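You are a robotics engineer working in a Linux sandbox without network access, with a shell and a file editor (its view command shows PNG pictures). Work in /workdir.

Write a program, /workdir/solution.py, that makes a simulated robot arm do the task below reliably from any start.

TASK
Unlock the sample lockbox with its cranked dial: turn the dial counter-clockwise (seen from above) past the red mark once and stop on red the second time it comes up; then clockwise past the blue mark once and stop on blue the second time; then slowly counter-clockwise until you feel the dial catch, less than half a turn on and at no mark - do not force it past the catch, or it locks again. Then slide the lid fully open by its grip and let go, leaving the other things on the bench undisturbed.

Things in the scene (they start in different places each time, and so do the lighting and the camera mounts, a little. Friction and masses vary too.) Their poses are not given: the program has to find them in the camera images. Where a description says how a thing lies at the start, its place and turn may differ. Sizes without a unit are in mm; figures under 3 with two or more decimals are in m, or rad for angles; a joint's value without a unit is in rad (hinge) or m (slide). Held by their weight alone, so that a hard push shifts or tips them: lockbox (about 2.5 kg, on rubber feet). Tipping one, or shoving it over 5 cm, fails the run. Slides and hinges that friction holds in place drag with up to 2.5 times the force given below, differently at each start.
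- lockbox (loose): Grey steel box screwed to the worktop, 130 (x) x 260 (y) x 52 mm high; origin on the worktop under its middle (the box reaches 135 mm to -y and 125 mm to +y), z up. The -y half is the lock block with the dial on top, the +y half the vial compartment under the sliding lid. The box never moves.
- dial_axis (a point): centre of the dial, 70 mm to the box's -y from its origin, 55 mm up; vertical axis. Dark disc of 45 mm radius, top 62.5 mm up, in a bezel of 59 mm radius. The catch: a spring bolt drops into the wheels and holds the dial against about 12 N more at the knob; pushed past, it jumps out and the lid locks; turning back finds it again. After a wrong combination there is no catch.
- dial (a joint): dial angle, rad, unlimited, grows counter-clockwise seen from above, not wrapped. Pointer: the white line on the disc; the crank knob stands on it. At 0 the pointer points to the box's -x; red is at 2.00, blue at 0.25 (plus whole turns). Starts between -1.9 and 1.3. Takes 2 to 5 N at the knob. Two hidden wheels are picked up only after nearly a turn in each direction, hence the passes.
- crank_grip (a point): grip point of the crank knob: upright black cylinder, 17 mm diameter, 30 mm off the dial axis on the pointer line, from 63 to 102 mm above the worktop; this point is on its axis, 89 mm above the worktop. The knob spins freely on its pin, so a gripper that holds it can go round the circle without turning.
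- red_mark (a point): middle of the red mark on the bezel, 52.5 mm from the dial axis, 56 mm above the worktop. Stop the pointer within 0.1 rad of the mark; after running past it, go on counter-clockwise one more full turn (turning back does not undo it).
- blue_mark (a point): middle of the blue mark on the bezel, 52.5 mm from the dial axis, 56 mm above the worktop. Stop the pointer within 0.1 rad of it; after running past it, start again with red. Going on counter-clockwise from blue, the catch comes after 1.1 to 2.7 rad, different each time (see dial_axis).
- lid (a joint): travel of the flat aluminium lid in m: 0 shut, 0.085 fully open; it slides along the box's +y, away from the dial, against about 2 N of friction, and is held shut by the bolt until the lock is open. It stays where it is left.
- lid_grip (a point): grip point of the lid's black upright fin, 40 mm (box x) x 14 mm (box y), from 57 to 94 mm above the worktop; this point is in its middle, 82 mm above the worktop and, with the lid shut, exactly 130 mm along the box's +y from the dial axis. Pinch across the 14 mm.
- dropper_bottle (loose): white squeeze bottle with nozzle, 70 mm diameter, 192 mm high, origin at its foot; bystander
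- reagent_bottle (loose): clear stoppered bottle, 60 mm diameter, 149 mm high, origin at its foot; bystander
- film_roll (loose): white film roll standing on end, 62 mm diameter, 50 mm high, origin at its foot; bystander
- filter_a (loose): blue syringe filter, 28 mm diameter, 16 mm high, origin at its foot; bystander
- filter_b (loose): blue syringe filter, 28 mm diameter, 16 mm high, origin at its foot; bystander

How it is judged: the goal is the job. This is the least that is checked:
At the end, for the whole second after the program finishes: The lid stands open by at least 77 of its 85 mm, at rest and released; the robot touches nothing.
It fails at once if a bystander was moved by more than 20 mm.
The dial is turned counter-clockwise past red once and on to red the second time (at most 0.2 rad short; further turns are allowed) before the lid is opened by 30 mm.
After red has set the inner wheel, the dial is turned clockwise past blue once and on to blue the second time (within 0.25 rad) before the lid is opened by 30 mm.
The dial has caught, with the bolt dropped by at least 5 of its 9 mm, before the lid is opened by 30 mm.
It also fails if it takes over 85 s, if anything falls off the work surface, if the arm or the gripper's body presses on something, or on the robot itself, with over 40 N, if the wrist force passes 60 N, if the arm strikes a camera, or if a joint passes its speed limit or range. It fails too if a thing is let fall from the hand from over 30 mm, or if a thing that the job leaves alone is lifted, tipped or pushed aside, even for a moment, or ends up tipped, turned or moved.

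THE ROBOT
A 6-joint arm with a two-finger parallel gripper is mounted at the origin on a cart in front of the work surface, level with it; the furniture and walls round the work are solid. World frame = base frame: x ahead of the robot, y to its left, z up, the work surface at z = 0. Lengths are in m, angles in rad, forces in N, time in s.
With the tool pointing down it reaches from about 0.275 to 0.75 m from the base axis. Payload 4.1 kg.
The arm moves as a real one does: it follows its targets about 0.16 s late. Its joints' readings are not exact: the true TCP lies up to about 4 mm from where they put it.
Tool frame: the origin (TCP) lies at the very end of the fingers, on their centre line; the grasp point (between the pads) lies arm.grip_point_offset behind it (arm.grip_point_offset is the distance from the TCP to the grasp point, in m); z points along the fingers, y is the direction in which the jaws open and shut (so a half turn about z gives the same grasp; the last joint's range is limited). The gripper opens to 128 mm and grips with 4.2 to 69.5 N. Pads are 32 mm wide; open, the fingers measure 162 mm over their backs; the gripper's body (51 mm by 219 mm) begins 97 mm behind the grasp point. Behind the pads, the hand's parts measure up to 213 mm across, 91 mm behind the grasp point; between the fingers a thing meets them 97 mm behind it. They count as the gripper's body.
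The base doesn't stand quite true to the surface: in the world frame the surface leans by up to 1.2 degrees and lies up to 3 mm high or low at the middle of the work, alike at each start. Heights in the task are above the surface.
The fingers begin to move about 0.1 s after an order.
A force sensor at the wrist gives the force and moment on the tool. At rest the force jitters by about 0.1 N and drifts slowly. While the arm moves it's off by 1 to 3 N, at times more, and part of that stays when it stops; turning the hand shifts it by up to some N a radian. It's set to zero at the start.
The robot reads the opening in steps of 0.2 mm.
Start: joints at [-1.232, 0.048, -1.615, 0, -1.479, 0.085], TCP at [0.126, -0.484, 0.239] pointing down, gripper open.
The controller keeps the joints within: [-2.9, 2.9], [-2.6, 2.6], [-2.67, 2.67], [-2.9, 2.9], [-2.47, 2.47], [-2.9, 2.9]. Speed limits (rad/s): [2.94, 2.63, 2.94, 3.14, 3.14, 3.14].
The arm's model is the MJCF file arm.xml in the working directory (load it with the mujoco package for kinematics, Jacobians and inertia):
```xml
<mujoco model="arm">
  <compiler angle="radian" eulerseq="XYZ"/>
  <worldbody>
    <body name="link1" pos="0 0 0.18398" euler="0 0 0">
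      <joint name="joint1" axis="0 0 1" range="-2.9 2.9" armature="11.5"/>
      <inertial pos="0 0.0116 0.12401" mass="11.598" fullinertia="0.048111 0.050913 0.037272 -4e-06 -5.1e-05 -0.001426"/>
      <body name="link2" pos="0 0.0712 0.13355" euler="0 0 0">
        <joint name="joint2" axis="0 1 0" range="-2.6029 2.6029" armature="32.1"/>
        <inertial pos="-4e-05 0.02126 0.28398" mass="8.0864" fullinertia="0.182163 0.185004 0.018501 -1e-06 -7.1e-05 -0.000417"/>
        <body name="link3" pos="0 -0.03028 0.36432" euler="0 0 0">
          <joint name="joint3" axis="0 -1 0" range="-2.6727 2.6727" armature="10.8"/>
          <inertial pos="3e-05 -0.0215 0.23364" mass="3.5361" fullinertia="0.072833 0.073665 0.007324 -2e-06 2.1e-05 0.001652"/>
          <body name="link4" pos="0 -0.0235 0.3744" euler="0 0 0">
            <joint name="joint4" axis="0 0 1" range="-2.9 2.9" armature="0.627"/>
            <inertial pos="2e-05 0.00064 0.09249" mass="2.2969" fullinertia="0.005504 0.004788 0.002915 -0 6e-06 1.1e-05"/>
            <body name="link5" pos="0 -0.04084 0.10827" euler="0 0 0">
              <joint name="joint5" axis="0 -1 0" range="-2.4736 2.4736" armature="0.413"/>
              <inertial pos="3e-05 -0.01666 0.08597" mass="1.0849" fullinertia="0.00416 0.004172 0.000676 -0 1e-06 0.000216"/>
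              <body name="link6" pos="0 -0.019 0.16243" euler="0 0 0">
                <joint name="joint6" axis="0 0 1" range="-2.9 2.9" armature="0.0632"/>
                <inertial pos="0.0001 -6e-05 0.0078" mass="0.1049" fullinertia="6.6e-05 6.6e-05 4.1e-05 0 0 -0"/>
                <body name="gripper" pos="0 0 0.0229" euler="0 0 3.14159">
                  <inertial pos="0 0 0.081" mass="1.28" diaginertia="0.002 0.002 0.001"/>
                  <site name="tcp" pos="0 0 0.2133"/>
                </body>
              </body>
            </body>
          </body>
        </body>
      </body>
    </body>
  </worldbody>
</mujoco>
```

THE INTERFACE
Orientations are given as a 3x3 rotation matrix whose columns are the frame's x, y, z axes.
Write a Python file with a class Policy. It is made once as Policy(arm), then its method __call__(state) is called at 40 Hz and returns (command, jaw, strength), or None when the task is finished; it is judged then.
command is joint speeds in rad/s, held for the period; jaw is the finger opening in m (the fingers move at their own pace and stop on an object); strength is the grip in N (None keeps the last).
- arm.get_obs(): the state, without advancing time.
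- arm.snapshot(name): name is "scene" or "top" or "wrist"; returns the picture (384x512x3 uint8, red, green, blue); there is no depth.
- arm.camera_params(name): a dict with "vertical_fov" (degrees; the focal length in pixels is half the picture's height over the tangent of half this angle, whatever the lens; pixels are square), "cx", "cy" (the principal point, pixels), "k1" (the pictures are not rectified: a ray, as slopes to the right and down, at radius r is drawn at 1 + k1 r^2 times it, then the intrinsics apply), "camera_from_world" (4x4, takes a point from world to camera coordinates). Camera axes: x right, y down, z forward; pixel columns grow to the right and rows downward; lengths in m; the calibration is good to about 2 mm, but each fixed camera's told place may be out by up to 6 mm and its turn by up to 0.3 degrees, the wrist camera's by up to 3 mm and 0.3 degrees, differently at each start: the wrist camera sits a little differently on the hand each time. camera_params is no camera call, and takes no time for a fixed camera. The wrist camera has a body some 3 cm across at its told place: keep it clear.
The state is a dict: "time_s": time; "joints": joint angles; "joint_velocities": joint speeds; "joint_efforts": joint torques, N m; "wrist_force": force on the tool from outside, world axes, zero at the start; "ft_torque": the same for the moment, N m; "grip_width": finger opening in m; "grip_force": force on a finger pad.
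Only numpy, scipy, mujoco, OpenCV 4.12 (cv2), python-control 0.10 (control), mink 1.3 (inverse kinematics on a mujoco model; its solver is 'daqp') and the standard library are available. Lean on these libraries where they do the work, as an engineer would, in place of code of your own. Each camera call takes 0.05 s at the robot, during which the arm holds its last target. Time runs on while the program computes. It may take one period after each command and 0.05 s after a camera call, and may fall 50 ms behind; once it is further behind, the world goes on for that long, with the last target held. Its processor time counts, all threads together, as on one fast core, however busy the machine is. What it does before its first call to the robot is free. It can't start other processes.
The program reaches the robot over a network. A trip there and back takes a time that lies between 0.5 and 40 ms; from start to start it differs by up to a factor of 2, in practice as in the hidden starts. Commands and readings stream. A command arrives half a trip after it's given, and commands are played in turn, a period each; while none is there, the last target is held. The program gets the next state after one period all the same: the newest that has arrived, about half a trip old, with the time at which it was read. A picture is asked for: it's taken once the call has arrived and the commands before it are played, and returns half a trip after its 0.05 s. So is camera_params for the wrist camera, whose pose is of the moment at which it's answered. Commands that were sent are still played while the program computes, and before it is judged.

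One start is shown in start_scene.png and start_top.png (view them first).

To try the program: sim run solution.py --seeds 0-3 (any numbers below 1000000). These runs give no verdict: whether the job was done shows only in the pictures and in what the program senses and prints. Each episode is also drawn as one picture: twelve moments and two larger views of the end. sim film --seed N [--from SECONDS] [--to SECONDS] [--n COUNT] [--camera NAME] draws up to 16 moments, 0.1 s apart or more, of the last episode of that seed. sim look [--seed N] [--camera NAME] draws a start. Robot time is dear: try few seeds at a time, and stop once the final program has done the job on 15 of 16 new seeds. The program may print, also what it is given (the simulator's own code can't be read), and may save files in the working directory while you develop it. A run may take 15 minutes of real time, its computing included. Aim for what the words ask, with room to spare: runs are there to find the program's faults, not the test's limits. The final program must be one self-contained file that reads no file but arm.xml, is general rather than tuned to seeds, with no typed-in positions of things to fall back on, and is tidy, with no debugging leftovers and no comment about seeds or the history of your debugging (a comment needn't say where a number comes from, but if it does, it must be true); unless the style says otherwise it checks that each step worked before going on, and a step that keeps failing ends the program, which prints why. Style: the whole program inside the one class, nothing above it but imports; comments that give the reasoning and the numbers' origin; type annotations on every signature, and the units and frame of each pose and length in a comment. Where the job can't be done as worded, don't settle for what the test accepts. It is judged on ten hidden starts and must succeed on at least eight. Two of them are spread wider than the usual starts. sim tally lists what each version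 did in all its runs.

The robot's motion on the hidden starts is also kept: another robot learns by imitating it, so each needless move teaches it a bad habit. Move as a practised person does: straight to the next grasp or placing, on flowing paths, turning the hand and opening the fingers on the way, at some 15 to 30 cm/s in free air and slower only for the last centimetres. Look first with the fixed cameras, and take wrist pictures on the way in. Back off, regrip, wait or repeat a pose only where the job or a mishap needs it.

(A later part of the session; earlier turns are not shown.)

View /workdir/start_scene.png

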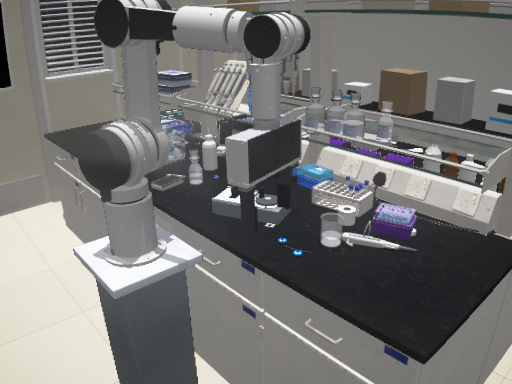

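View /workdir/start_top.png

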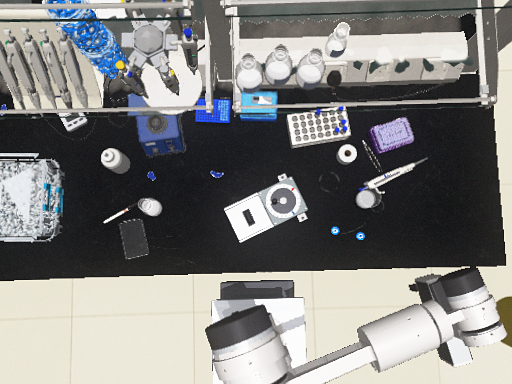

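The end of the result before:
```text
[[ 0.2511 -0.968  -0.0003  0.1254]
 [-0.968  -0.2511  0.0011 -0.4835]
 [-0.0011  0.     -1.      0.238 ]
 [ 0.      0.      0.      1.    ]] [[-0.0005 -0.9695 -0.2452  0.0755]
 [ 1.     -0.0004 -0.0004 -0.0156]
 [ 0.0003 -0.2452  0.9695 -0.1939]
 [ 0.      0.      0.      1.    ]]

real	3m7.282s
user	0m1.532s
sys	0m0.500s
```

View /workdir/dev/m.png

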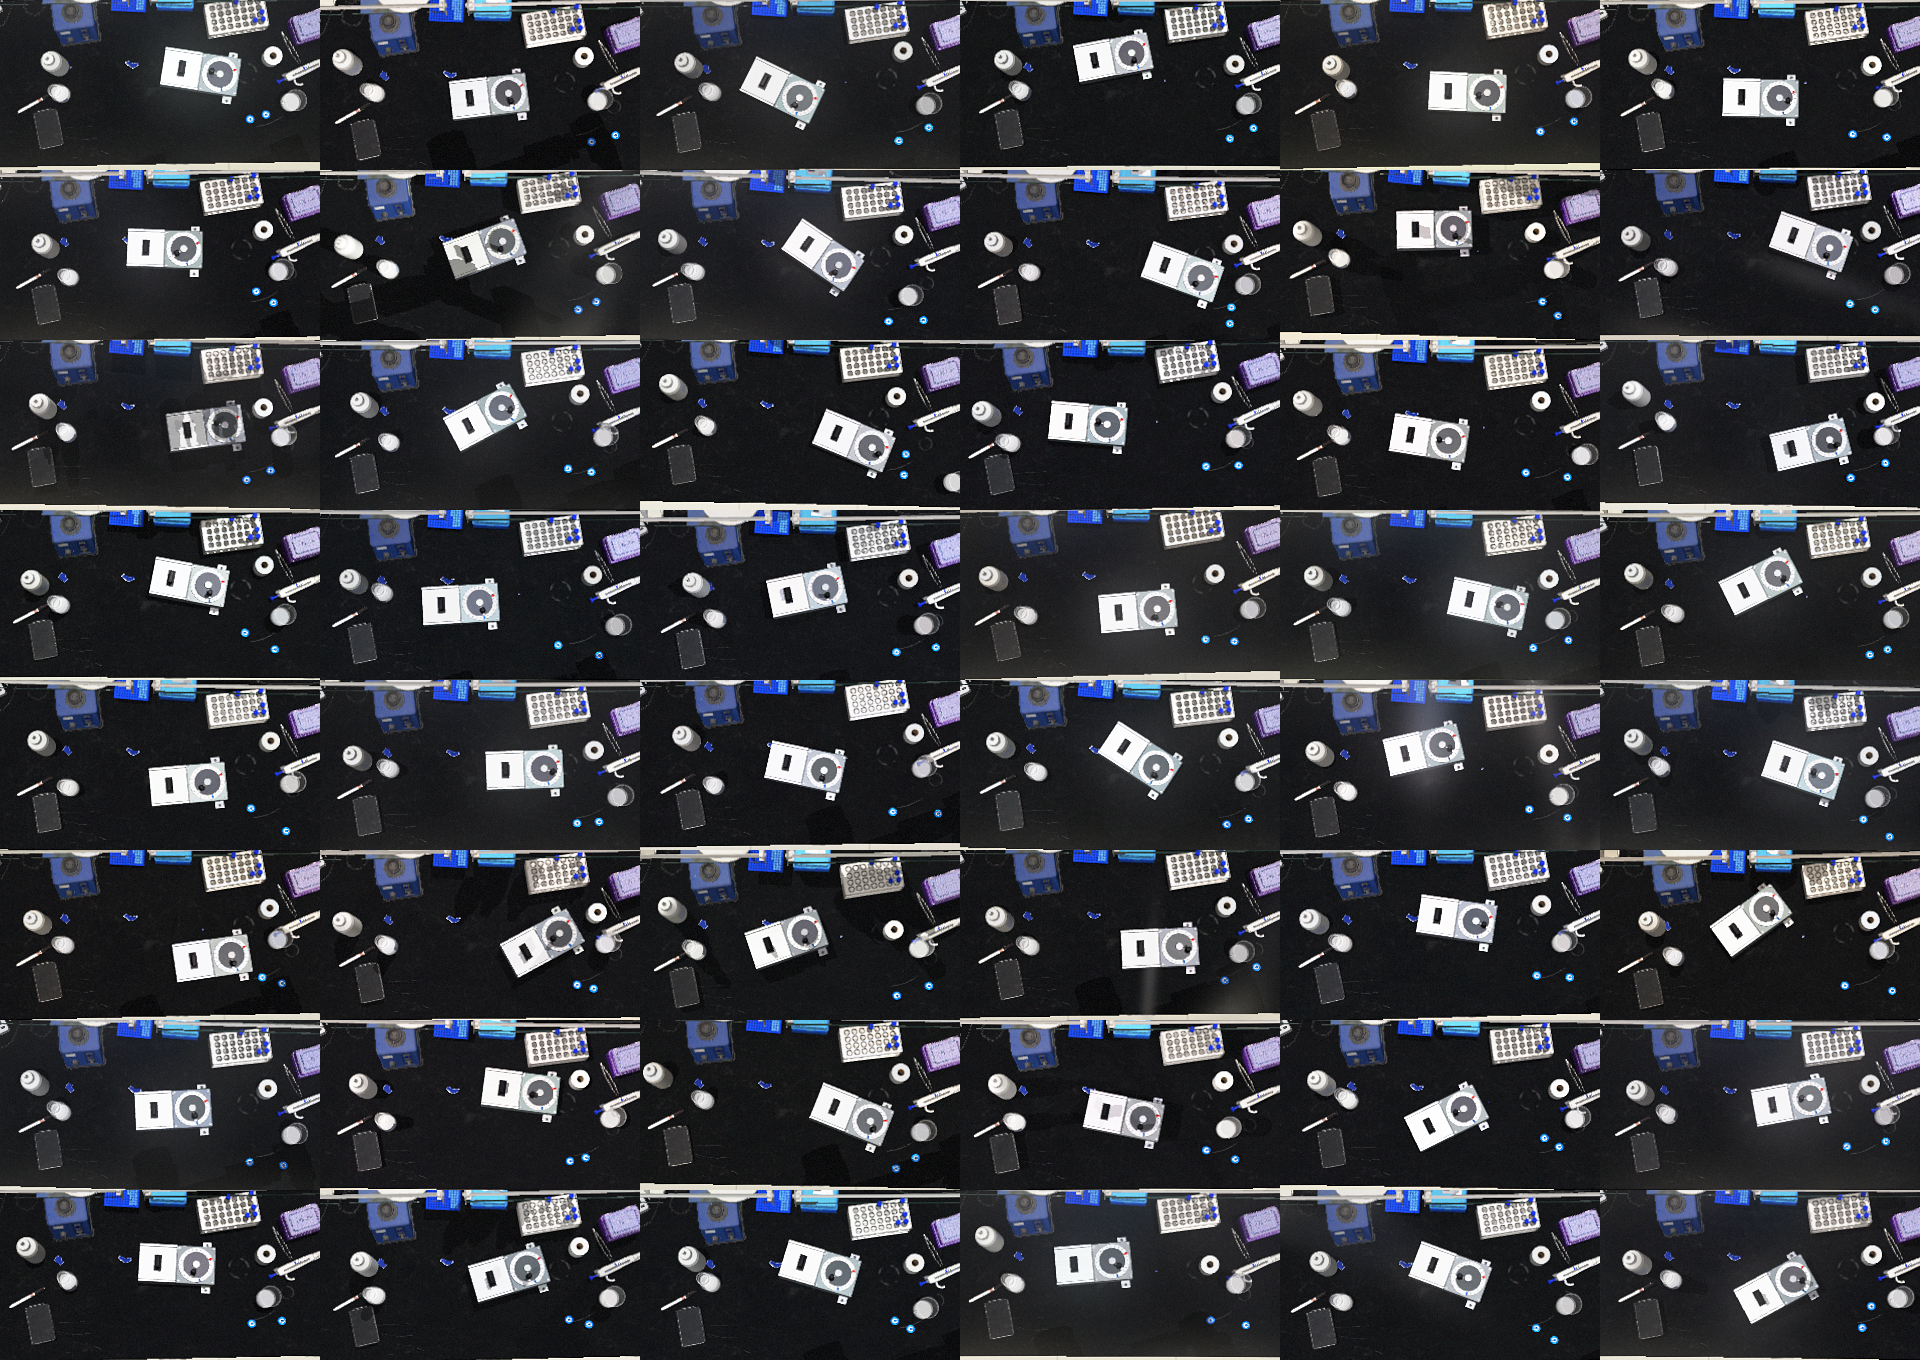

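```bash
cd /workdir; cat > dev/vis.py <<'E'
import numpy as np, cv2
def project(cam,p):
    T=cam['camera_from_world']; c=p@T[:3,:3].T+T[:3,3]
    s=c[...,:2]/c[...,2:]
    s=s*(1+cam['k1']*(s*s).sum(-1,keepdims=True))
    f=192/np.tan(np.radians(cam['vertical_fov'])/2)
    return f*s+[cam['cx'],cam['cy']]
def sample(im,cam,p):
    uv=project(cam,p).astype(np.float32)
    return cv2.remap(im,uv,None,cv2.INTER_LINEAR,borderMode=cv2.BORDER_REPLICATE)
def rz(a): c,s=np.cos(a),np.sin(a); return np.array([[c,-s,0],[s,c,0],[0,0,1]])
def look(x,y):
    r=np.hypot(x,y); box=(abs(x)<.065)&(y>-.065)&(y<.195)
    fin=(abs(x)<.02)&(abs(y-.13)<.007)
    return np.select([r<.012,r<.045,r<.059,fin,box&(y>.065),box],[230,105,245,45,245,170],30).astype(np.float32), np.where(fin,.094,.057)
def find(im,cam):
    g=np.log(cv2.GaussianBlur(cv2.cvtColor(im,cv2.COLOR_RGB2GRAY).astype(np.float32),(0,0),.7)+20)
    st=.003
    X,Y=np.meshgrid(np.arange(.15,.85,st),np.arange(-.7,.7,st),indexing='ij')
    P=np.dstack([X,Y,np.full_like(X,.06)])
    plan=sample(g,cam,P)
    u=np.arange(-16,17)*st
    t=np.log(look(*np.meshgrid(u,u))[0]+20)
    sc=cv2.matchTemplate(plan,t,cv2.TM_CCOEFF_NORMED)
    pk=np.argwhere(sc==cv2.dilate(sc,np.ones((11,11))))
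    pk=pk[np.argsort(-sc[tuple(pk.T)])[:5]]
    x,y=[a.ravel() for a in np.meshgrid(np.arange(-.078,.079,.006),np.arange(-.08,.211,.006))]
    b,z=look(x,y); b=np.log(b+20); b=(b-b.mean())/b.std()
    yaws=np.arange(-np.pi,np.pi,.05)
    M=np.array([np.c_[x,y,z]@rz(a).T for a in yaws])
    out=[]
    for i,j in pk:
        c=P[i+16,j+16]*[1,1,0]
        v=sample(g,cam,M+c); n=(v@b)/len(b)/(v.std(1)+1e-6)
        out.append((n.max(),c,yaws[n.argmax()],sc[i,j]))
    k=int(np.argmax([o[0] for o in out])); n,c,yaw,s=out[k]
    a=np.arange(-np.pi,np.pi,.03)-.3
    K=c+np.c_[-.03*np.cos(a+yaw),-.03*np.sin(a+yaw),np.full_like(a,.09)]
    ring=np.array([[.005*np.cos(t),.005*np.sin(t),0] for t in np.arange(8)*np.pi/4]+[[0,0,0]])
    v=sample(g,cam,K[:,None]+ring).mean(1)
    return dict(c=c,yaw=yaw,dial=a[v.argmin()],n=n,k=k,s=s,second=sorted(o[0] for o in out)[-2],s2=out[1][3],kc=np.median(v)-v.min())
if __name__=='__main__':
    import pickle,time
    cam=pickle.load(open('dev/start0.pkl','rb'))['top'][1]
    T=[]
    for s in range(61):
        im=cv2.imread(f'dev/top/{s}.png'); t=time.process_time(); r=find(im[...,::-1].copy(),cam); t=time.process_time()-t
        print(s,{k:np.round(v,2).tolist() if k=='c' else round(float(v),2) for k,v in r.items()},round(t,3))
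        x,y=np.meshgrid(np.arange(.08,-.08,-.0015),np.arange(.21,-.08,-.0015),indexing='ij')
        v=sample(im,cam,np.dstack([x,y,0*x+.06])@rz(r['yaw']).T+r['c'])
        cv2.circle(v,(int((.21+.03*np.sin(r['dial']))/.0015),int((.08+.03*np.cos(r['dial']))/.0015)),2,(0,255,0),-1);T.append(v)
    T+=[0*v]*3
    cv2.imwrite('dev/m.png',np.vstack([np.hstack(T[i*8:i*8+8]) for i in range(8)]))
E
python dev/vis.py
```

View /workdir/dev/m.png

```text
0 {'c': [0.48, -0.07, 0.0], 'yaw': 0.46, 'dial': -1.79, 'n': 0.9, 'k': 0.0, 's': 0.84, 'second': 0.37, 's2': 0.48, 'kc': 0.56} 0.123
1 {'c': [0.58, 0.08, 0.0], 'yaw': 0.16, 'dial': -0.83, 'n': 0.87, 'k': 0.0, 's': 0.8, 'second': 0.53, 's2': 0.5, 'kc': 0.98} 0.098
2 {'c': [0.54, -0.14, 0.0], 'yaw': -0.29, 'dial': 0.04, 'n': 0.87, 'k': 0.0, 's': 0.84, 'second': 0.39, 's2': 0.49, 'kc': 0.77} 0.096
3 {'c': [0.56, -0.08, 0.0], 'yaw': -0.04, 'dial': -1.37, 'n': 0.9, 'k': 0.0, 's': 0.86, 'second': 0.4, 's2': 0.49, 'kc': 0.72} 0.093
4 {'c': [0.52, -0.15, 0.0], 'yaw': -0.24, 'dial': 0.01, 'n': 0.88, 'k': 0.0, 's': 0.82, 'second': 0.39, 's2': 0.49, 'kc': 0.89} 0.1
5 {'c': [0.49, 0.02, 0.0], 'yaw': -0.14, 'dial': -1.55, 'n': 0.9, 'k': 0.0, 's': 0.84, 'second': 0.37, 's2': 0.48, 'kc': 0.86} 0.098
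6 {'c': [0.55, 0.0, 0.0], 'yaw': -0.04, 'dial': 1.0, 'n': 0.9, 'k': 0.0, 's': 0.85, 'second': 0.38, 's2': 0.46, 'kc': 0.66} 0.098
7 {'c': [0.56, -0.01, 0.0], 'yaw': 0.11, 'dial': -0.8, 'n': 0.87, 'k': 0.0, 's': 0.83, 'second': 0.48, 's2': 0.5, 'kc': 0.77} 0.091
8 {'c': [0.54, 0.04, 0.0], 'yaw': 0.61, 'dial': 0.7, 'n': 0.89, 'k': 0.0, 's': 0.8, 'second': 0.37, 's2': 0.48, 'kc': 0.88} 0.094
9 {'c': [0.5, -0.17, 0.0], 'yaw': 0.21, 'dial': 0.16, 'n': 0.91, 'k': 0.0, 's': 0.82, 'second': 0.38, 's2': 0.48, 'kc': 0.92} 0.092
10 {'c': [0.44, -0.19, 0.0], 'yaw': -0.64, 'dial': -0.29, 'n': 0.9, 'k': 0.0, 's': 0.81, 'second': 0.5, 's2': 0.47, 'kc': 0.62} 0.093
11 {'c': [0.44, -0.18, 0.0], 'yaw': -0.39, 'dial': -1.34, 'n': 0.86, 'k': 0.0, 's': 0.83, 'second': 0.45, 's2': 0.5, 'kc': 0.91} 0.093
12 {'c': [0.56, -0.14, 0.0], 'yaw': -0.09, 'dial': -0.71, 'n': 0.89, 'k': 0.0, 's': 0.8, 'second': 0.38, 's2': 0.5, 'kc': 0.81} 0.09
13 {'c': [0.57, -0.16, 0.0], 'yaw': -0.14, 'dial': -1.43, 'n': 0.87, 'k': 0.0, 's': 0.88, 'second': 0.48, 's2': 0.48, 'kc': 0.45} 0.094
14 {'c': [0.51, -0.05, 0.0], 'yaw': 0.11, 'dial': 0.01, 'n': 0.87, 'k': 0.0, 's': 0.87, 'second': 0.4, 's2': 0.48, 'kc': 0.71} 0.092
15 {'c': [0.49, 0.04, 0.0], 'yaw': -0.44, 'dial': 0.04, 'n': 0.89, 'k': 0.0, 's': 0.86, 'second': 0.38, 's2': 0.47, 'kc': 0.42} 0.099
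16 {'c': [0.65, 0.01, 0.0], 'yaw': 0.21, 'dial': 0.04, 'n': 0.91, 'k': 0.0, 's': 0.82, 'second': 0.38, 's2': 0.5, 'kc': 0.8} 0.095
17 {'c': [0.51, -0.11, 0.0], 'yaw': -0.04, 'dial': -1.1, 'n': 0.88, 'k': 0.0, 's': 0.89, 'second': 0.46, 's2': 0.48, 'kc': 0.38} 0.096
18 {'c': [0.49, -0.02, 0.0], 'yaw': 0.01, 'dial': 1.0, 'n': 0.89, 'k': 0.0, 's': 0.84, 'second': 0.39, 's2': 0.48, 'kc': 0.79} 0.094
19 {'c': [0.56, -0.04, 0.0], 'yaw': 0.01, 'dial': -0.89, 'n': 0.88, 'k': 0.0, 's': 0.85, 'second': 0.37, 's2': 0.47, 'kc': 0.49} 0.096
20 {'c': [0.58, -0.03, 0.0], 'yaw': 0.36, 'dial': -0.62, 'n': 0.84, 'k': 0.0, 's': 0.8, 'second': 0.48, 's2': 0.48, 'kc': 0.82} 0.094
21 {'c': [0.5, -0.08, 0.0], 'yaw': -0.59, 'dial': 0.13, 'n': 0.91, 'k': 0.0, 's': 0.83, 'second': 0.38, 's2': 0.49, 'kc': 0.62} 0.098
22 {'c': [0.46, -0.23, 0.0], 'yaw': -0.34, 'dial': -0.5, 'n': 0.9, 'k': 0.0, 's': 0.8, 'second': 0.38, 's2': 0.5, 'kc': 0.75} 0.103
23 {'c': [0.63, -0.0, 0.0], 'yaw': 0.06, 'dial': 0.16, 'n': 0.88, 'k': 0.0, 's': 0.82, 'second': 0.49, 's2': 0.49, 'kc': 0.77} 0.105
24 {'c': [0.56, -0.19, 0.0], 'yaw': -0.34, 'dial': -0.14, 'n': 0.88, 'k': 0.0, 's': 0.8, 'second': 0.45, 's2': 0.48, 'kc': 0.82} 0.11
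25 {'c': [0.54, -0.17, 0.0], 'yaw': 0.16, 'dial': -1.73, 'n': 0.9, 'k': 0.0, 's': 0.84, 'second': 0.37, 's2': 0.5, 'kc': 0.41} 0.1
26 {'c': [0.59, -0.03, 0.0], 'yaw': 0.51, 'dial': 0.46, 'n': 0.9, 'k': 0.0, 's': 0.83, 'second': 0.38, 's2': 0.53, 'kc': 0.66} 0.104
27 {'c': [0.46, -0.2, 0.0], 'yaw': -0.39, 'dial': 0.94, 'n': 0.9, 'k': 0.0, 's': 0.82, 'second': 0.37, 's2': 0.5, 'kc': 1.02} 0.098
28 {'c': [0.54, 0.09, 0.0], 'yaw': -0.09, 'dial': -1.43, 'n': 0.88, 'k': 0.0, 's': 0.83, 'second': 0.41, 's2': 0.49, 'kc': 1.01} 0.098
29 {'c': [0.48, 0.01, 0.0], 'yaw': -0.14, 'dial': -1.31, 'n': 0.89, 'k': 0.0, 's': 0.82, 'second': 0.38, 's2': 0.49, 'kc': 0.87} 0.097
30 {'c': [0.49, -0.19, 0.0], 'yaw': 0.26, 'dial': 0.4, 'n': 0.87, 'k': 0.0, 's': 0.82, 'second': 0.38, 's2': 0.48, 'kc': 0.97} 0.105
31 {'c': [0.57, -0.12, 0.0], 'yaw': -0.19, 'dial': 0.19, 'n': 0.9, 'k': 0.0, 's': 0.75, 'second': 0.39, 's2': 0.49, 'kc': 0.76} 0.102
32 {'c': [0.51, 0.04, 0.0], 'yaw': 0.06, 'dial': 0.22, 'n': 0.89, 'k': 0.0, 's': 0.8, 'second': 0.39, 's2': 0.48, 'kc': 0.83} 0.106
33 {'c': [0.56, -0.04, 0.0], 'yaw': 0.21, 'dial': -0.11, 'n': 0.9, 'k': 0.0, 's': 0.76, 'second': 0.45, 's2': 0.47, 'kc': 1.1} 0.108
34 {'c': [0.49, -0.08, 0.0], 'yaw': 0.11, 'dial': -0.44, 'n': 0.9, 'k': 0.0, 's': 0.86, 'second': 0.49, 's2': 0.5, 'kc': 0.41} 0.105
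35 {'c': [0.5, -0.18, 0.0], 'yaw': -0.19, 'dial': -1.52, 'n': 0.88, 'k': 0.0, 's': 0.87, 'second': 0.37, 's2': 0.47, 'kc': 0.46} 0.104
36 {'c': [0.61, -0.02, 0.0], 'yaw': 0.46, 'dial': 0.19, 'n': 0.92, 'k': 0.0, 's': 0.81, 'second': 0.38, 's2': 0.49, 'kc': 0.76} 0.108
37 {'c': [0.48, -0.11, 0.0], 'yaw': 0.11, 'dial': -0.83, 'n': 0.89, 'k': 0.0, 's': 0.84, 'second': 0.37, 's2': 0.5, 'kc': 0.78} 0.103
38 {'c': [0.53, -0.17, 0.0], 'yaw': 0.06, 'dial': 0.85, 'n': 0.88, 'k': 0.0, 's': 0.85, 'second': 0.39, 's2': 0.48, 'kc': 0.75} 0.103
39 {'c': [0.52, -0.04, 0.0], 'yaw': -0.19, 'dial': -0.02, 'n': 0.88, 'k': 0.0, 's': 0.85, 'second': 0.38, 's2': 0.47, 'kc': 0.71} 0.109
40 {'c': [0.53, -0.08, 0.0], 'yaw': -0.59, 'dial': 0.4, 'n': 0.87, 'k': 0.0, 's': 0.85, 'second': 0.4, 's2': 0.49, 'kc': 0.5} 0.107
41 {'c': [0.6, 0.04, 0.0], 'yaw': 0.21, 'dial': 0.64, 'n': 0.88, 'k': 0.0, 's': 0.86, 'second': 0.38, 's2': 0.48, 'kc': 0.46} 0.102
42 {'c': [0.5, -0.16, 0.0], 'yaw': -0.34, 'dial': -1.4, 'n': 0.91, 'k': 0.0, 's': 0.83, 'second': 0.38, 's2': 0.47, 'kc': 0.68} 0.104
43 {'c': [0.47, -0.2, 0.0], 'yaw': 0.16, 'dial': -0.29, 'n': 0.9, 'k': 0.0, 's': 0.84, 'second': 0.5, 's2': 0.5, 'kc': 0.92} 0.104
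44 {'c': [0.54, -0.22, 0.0], 'yaw': 0.51, 'dial': -1.34, 'n': 0.89, 'k': 0.0, 's': 0.82, 'second': 0.37, 's2': 0.49, 'kc': 0.79} 0.1
45 {'c': [0.54, 0.03, 0.0], 'yaw': 0.36, 'dial': -0.26, 'n': 0.88, 'k': 0.0, 's': 0.8, 'second': 0.4, 's2': 0.51, 'kc': 0.99} 0.097
46 {'c': [0.5, -0.16, 0.0], 'yaw': 0.06, 'dial': 0.79, 'n': 0.87, 'k': 0.0, 's': 0.76, 'second': 0.37, 's2': 0.5, 'kc': 1.06} 0.099
47 {'c': [0.58, -0.08, 0.0], 'yaw': -0.14, 'dial': 0.94, 'n': 0.85, 'k': 0.0, 's': 0.83, 'second': 0.4, 's2': 0.49, 'kc': 0.93} 0.1
48 {'c': [0.62, 0.02, 0.0], 'yaw': 0.61, 'dial': 0.07, 'n': 0.9, 'k': 0.0, 's': 0.75, 'second': 0.4, 's2': 0.5, 'kc': 1.03} 0.099
49 {'c': [0.53, -0.07, 0.0], 'yaw': 0.06, 'dial': 0.01, 'n': 0.9, 'k': 0.0, 's': 0.86, 'second': 0.37, 's2': 0.57, 'kc': 0.61} 0.098
50 {'c': [0.58, -0.16, 0.0], 'yaw': -0.14, 'dial': -1.04, 'n': 0.87, 'k': 0.0, 's': 0.81, 'second': 0.46, 's2': 0.49, 'kc': 0.97} 0.099
51 {'c': [0.48, -0.19, 0.0], 'yaw': -0.39, 'dial': 0.4, 'n': 0.88, 'k': 0.0, 's': 0.82, 'second': 0.38, 's2': 0.49, 'kc': 0.91} 0.097
52 {'c': [0.49, -0.03, 0.0], 'yaw': -0.19, 'dial': -0.14, 'n': 0.87, 'k': 0.0, 's': 0.84, 'second': 0.4, 's2': 0.49, 'kc': 0.76} 0.101
53 {'c': [0.52, -0.04, 0.0], 'yaw': 0.46, 'dial': -1.49, 'n': 0.9, 'k': 0.0, 's': 0.81, 'second': 0.41, 's2': 0.49, 'kc': 0.77} 0.096
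54 {'c': [0.56, -0.12, 0.0], 'yaw': 0.16, 'dial': -1.46, 'n': 0.9, 'k': 0.0, 's': 0.84, 'second': 0.35, 's2': 0.47, 'kc': 0.51} 0.102
55 {'c': [0.57, -0.08, 0.0], 'yaw': -0.04, 'dial': -0.35, 'n': 0.9, 'k': 0.0, 's': 0.77, 'second': 0.39, 's2': 0.5, 'kc': 0.96} 0.097
56 {'c': [0.56, -0.11, 0.0], 'yaw': 0.31, 'dial': -0.23, 'n': 0.89, 'k': 0.0, 's': 0.81, 'second': 0.39, 's2': 0.5, 'kc': 0.92} 0.092
57 {'c': [0.54, -0.08, 0.0], 'yaw': -0.29, 'dial': -0.56, 'n': 0.88, 'k': 0.0, 's': 0.83, 'second': 0.39, 's2': 0.48, 'kc': 0.78} 0.097
58 {'c': [0.58, 0.07, 0.0], 'yaw': 0.11, 'dial': 0.73, 'n': 0.88, 'k': 0.0, 's': 0.87, 'second': 0.49, 's2': 0.48, 'kc': 0.55} 0.095
59 {'c': [0.53, -0.05, 0.0], 'yaw': -0.34, 'dial': -1.16, 'n': 0.9, 'k': 0.0, 's': 0.84, 'second': 0.37, 's2': 0.5, 'kc': 0.86} 0.1
60 {'c': [0.52, -0.07, 0.0], 'yaw': 0.51, 'dial': 0.76, 'n': 0.87, 'k': 0.0, 's': 0.83, 'second': 0.47, 's2': 0.47, 'kc': 0.65} 0.096
```

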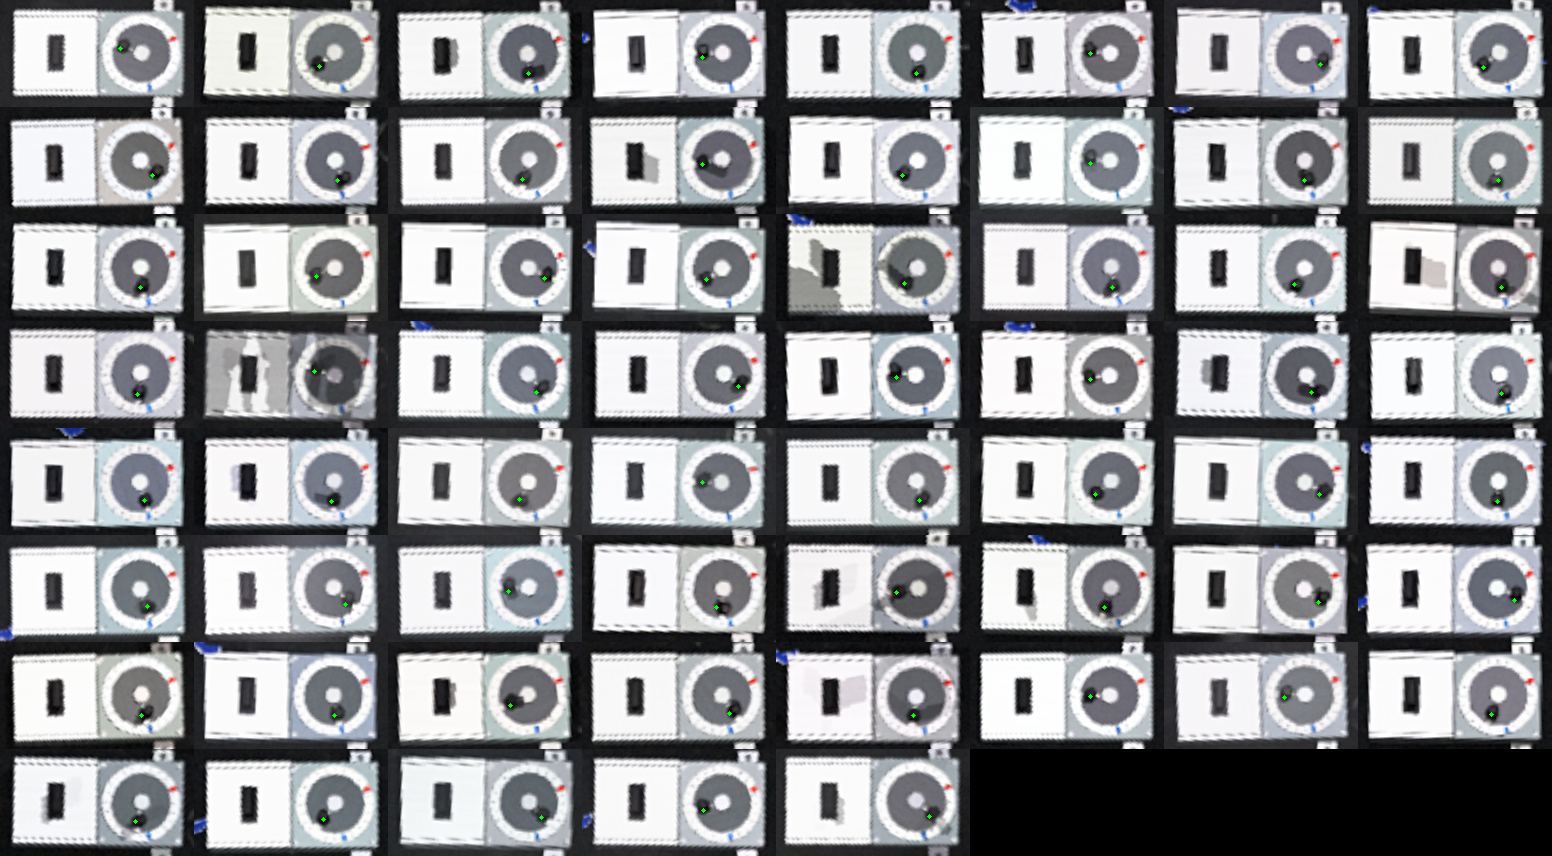

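```bash
cd /workdir; (sed '/^if __name__/,$d' dev/vis.py; cat <<'E'
import mujoco,pickle,os
from scipy.spatial.transform import Rotation as Rot
class Policy:
    def __init__(s,arm):
        s.arm=arm; s.m=mujoco.MjModel.from_xml_path('arm.xml'); s.d=mujoco.MjData(s.m); s.g=s.run(); s.log=[]; s.pics=[]; s.jaw=.128
    def fk(s,q):
        s.d.qpos[:]=q; mujoco.mj_kinematics(s.m,s.d); mujoco.mj_comPos(s.m,s.d)
        return s.d.site_xpos[0].copy(), s.d.site_xmat[0].reshape(3,3).copy()
    def step(s,p,yaw):
        R=rz(yaw)@np.diag([1,-1,-1.]); q=s.q.copy()
        for _ in range(3):
            a,B=s.fk(q); J=np.zeros((6,6)); mujoco.mj_jacSite(s.m,s.d,J[:3],J[3:],0)
            q+=np.linalg.solve(J,np.r_[p-a,Rot.from_matrix(R@B.T).as_rotvec()])
        v=(q-s.q)*40; s.q=q; s.p=p; s.yaw=yaw
        return v,s.jaw,20
    def move(s,p,yaw,T):
        p0,y0=s.p,s.yaw
        for u in np.linspace(0,1,int(T*40)):
            u=u**3*(10-15*u+6*u*u); yield s.step(p0+(p-p0)*u,y0+(yaw-y0)*u)
        for _ in range(16): yield s.step(p,yaw)
    def pic(s): s.pics.append((s.arm.snapshot('wrist'),s.arm.camera_params('wrist'),s.st,s.arm.get_obs()))
    def __call__(s,st):
        s.st=st; r=next(s.g,None); s.log.append(dict(st,q=s.q,pc=s.p,p=s.fk(st['joints'])[0]))
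        if r is None:
            k=len([f for f in os.listdir('dev') if f.startswith('ex')]); pickle.dump((s.log,s.pics,s.r,s.top),open(f'dev/ex{k}.pkl','wb'))
        return r
    def run(s):
        s.q=s.st['joints'].copy(); s.p,R=s.fk(s.q); s.yaw=np.arctan2(R[1,0],R[0,0])
        s.top=s.arm.snapshot('top'),s.arm.camera_params('top'); r=s.r=find(*s.top); print(r)
        a=r['yaw']+r['dial']; k=r['c']-.03*np.array([np.cos(a),np.sin(a),0])
        s.jaw=.06
        yield from s.move(k+[0,-.04,.2],r['yaw'],3); s.pic()
        yield from s.move(k+[0,0,.15],r['yaw'],.7); s.pic()
        yield from s.move(k+[0,0,.125],r['yaw'],.5); s.pic()
        if not os.path.exists('dev/ex0.pkl'):
          for w in np.r_[np.linspace(0,2.5,20),[2.5]*100,np.linspace(2.5,0,20),[0]*20,np.linspace(0,-2,20),[-2]*100,np.linspace(-2,0,20),[0]*20,[.5]*100,[0]*20]:
            a+=w/40; yield s.step(r['c']+[-.03*np.cos(a),-.03*np.sin(a),.125],s.yaw)
E
) > dev/p1.py; sim run dev/p1.py --seeds 25; sim run dev/p1.py --seeds 16; python -c "
import pickle,cv2,numpy as np
cv2.imwrite('dev/m.png',np.vstack([np.hstack([p[0][...,::-1] for p in pickle.load(open(f'dev/ex{k}.pkl','rb'))[1]]) for k in range(2)]))
import matplotlib"
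```

View /workdir/dev/m.png

```text
seed 25: ran (18.29 s, 0.07 s of it while the program computed)
  peaks (forces smoothed over 0.04 s; joint_speed as a share of its limit): {'wrist_N': 1.12, 'joint_speed': 0.21}
  printed:
    {'c': array([ 0.516, -0.205,  0.   ]), 'yaw': np.float64(0.15840734641019516), 'dial': np.float64(-1.7015926535898045), 'n': np.float32(0.8803498), 'k': 0, 's': np.float32(0.83956945), 'second': np.float32(0.37675926), 's2': np.float32(0.4994789), 'kc': np.float32(0.38264418)}
seed 25 drawn, picture: /workdir/pics/film_2_25.png
1 run
seed 16: ran (7.24 s, 0.08 s of it while the program computed)
  peaks (forces smoothed over 0.04 s; joint_speed as a share of its limit): {'wrist_N': 1.1, 'joint_speed': 0.3}
  printed:
    {'c': array([ 0.624, -0.01 ,  0.   ]), 'yaw': np.float64(0.20840734641019498), 'dial': np.float64(0.008407346410184424), 'n': np.float32(0.8799761), 'k': 0, 's': np.float32(0.82511204), 'second': np.float32(0.36534435), 's2': np.float32(0.4983936), 'kc': np.float32(0.80812883)}
seed 16 drawn, picture: /workdir/pics/film_3_16.png
1 run
```

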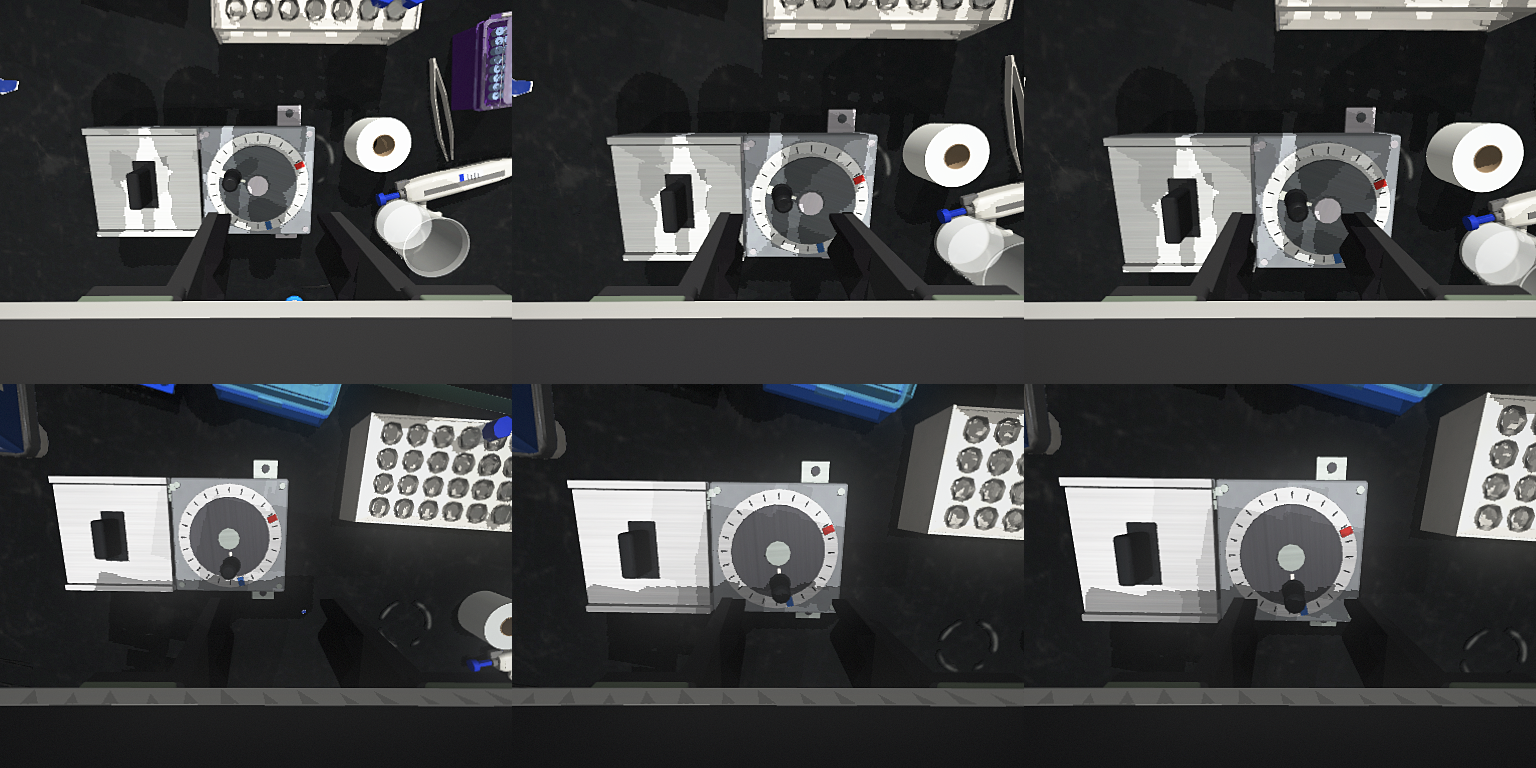

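```bash
cd /workdir; cat > dev/a.py <<'E'
import pickle,cv2,numpy as np, matplotlib.pyplot as plt
E=[pickle.load(open(f'dev/ex{k}.pkl','rb')) for k in range(2)]
cv2.imwrite('dev/z.png',np.vstack([cv2.resize(e[1][1][0][y:y+160,45:385,::-1],None,fx=4,fy=4,interpolation=cv2.INTER_CUBIC) for e,y in zip(E,[110,75])]))
L=E[0][0]; g=lambda k:np.array([l[k] for l in L]); t=g('time_s')
f,a=plt.subplots(5,1,figsize=(16,14))
a[0].plot(t,g('wrist_force')); a[1].plot(t,(g('p')-g('pc'))*1e3);a[1].set_ylim(-15,15)
c=E[0][2]['c']; a[2].plot(t,np.linalg.norm((g('p')-c)[:,:2],axis=1)*1e3-30,t,g('p')[:,2]*1e3-125);a[2].set_ylim(-2,2)
an=lambda p:np.unwrap(np.arctan2(*(p-c)[:,1::-1].T))
a[3].plot(t,an(g('pc'))-an(g('p')));a[4].plot(t[1:],np.diff(t),t,g('grip_width'))
for x in a:x.grid()
plt.tight_layout();plt.savefig('dev/m.png',dpi=80)
for e in E:
  for p in e[1]: print(p[2]['time_s'],p[3]['time_s'])
  print(e[0][-1]['q']-e[0][-1]['joints'])
E
python dev/a.py
```

View /workdir/dev/m.png

View /workdir/dev/z.png

View /workdir/pics/film_3_16.png

```text
3.5417 3.675
4.775 4.9083
5.8083 5.95
[-1.82075524e-05 -4.07431152e-04 -1.15034091e-03  7.33915813e-05
 -3.49034340e-05 -1.73573063e-06]
3.55 3.675
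4.775 4.9
5.8 5.925
[-3.61237131e-05 -2.82288624e-04 -1.38558215e-03  1.12323067e-04
  8.55658660e-05 -9.05420788e-06]
```

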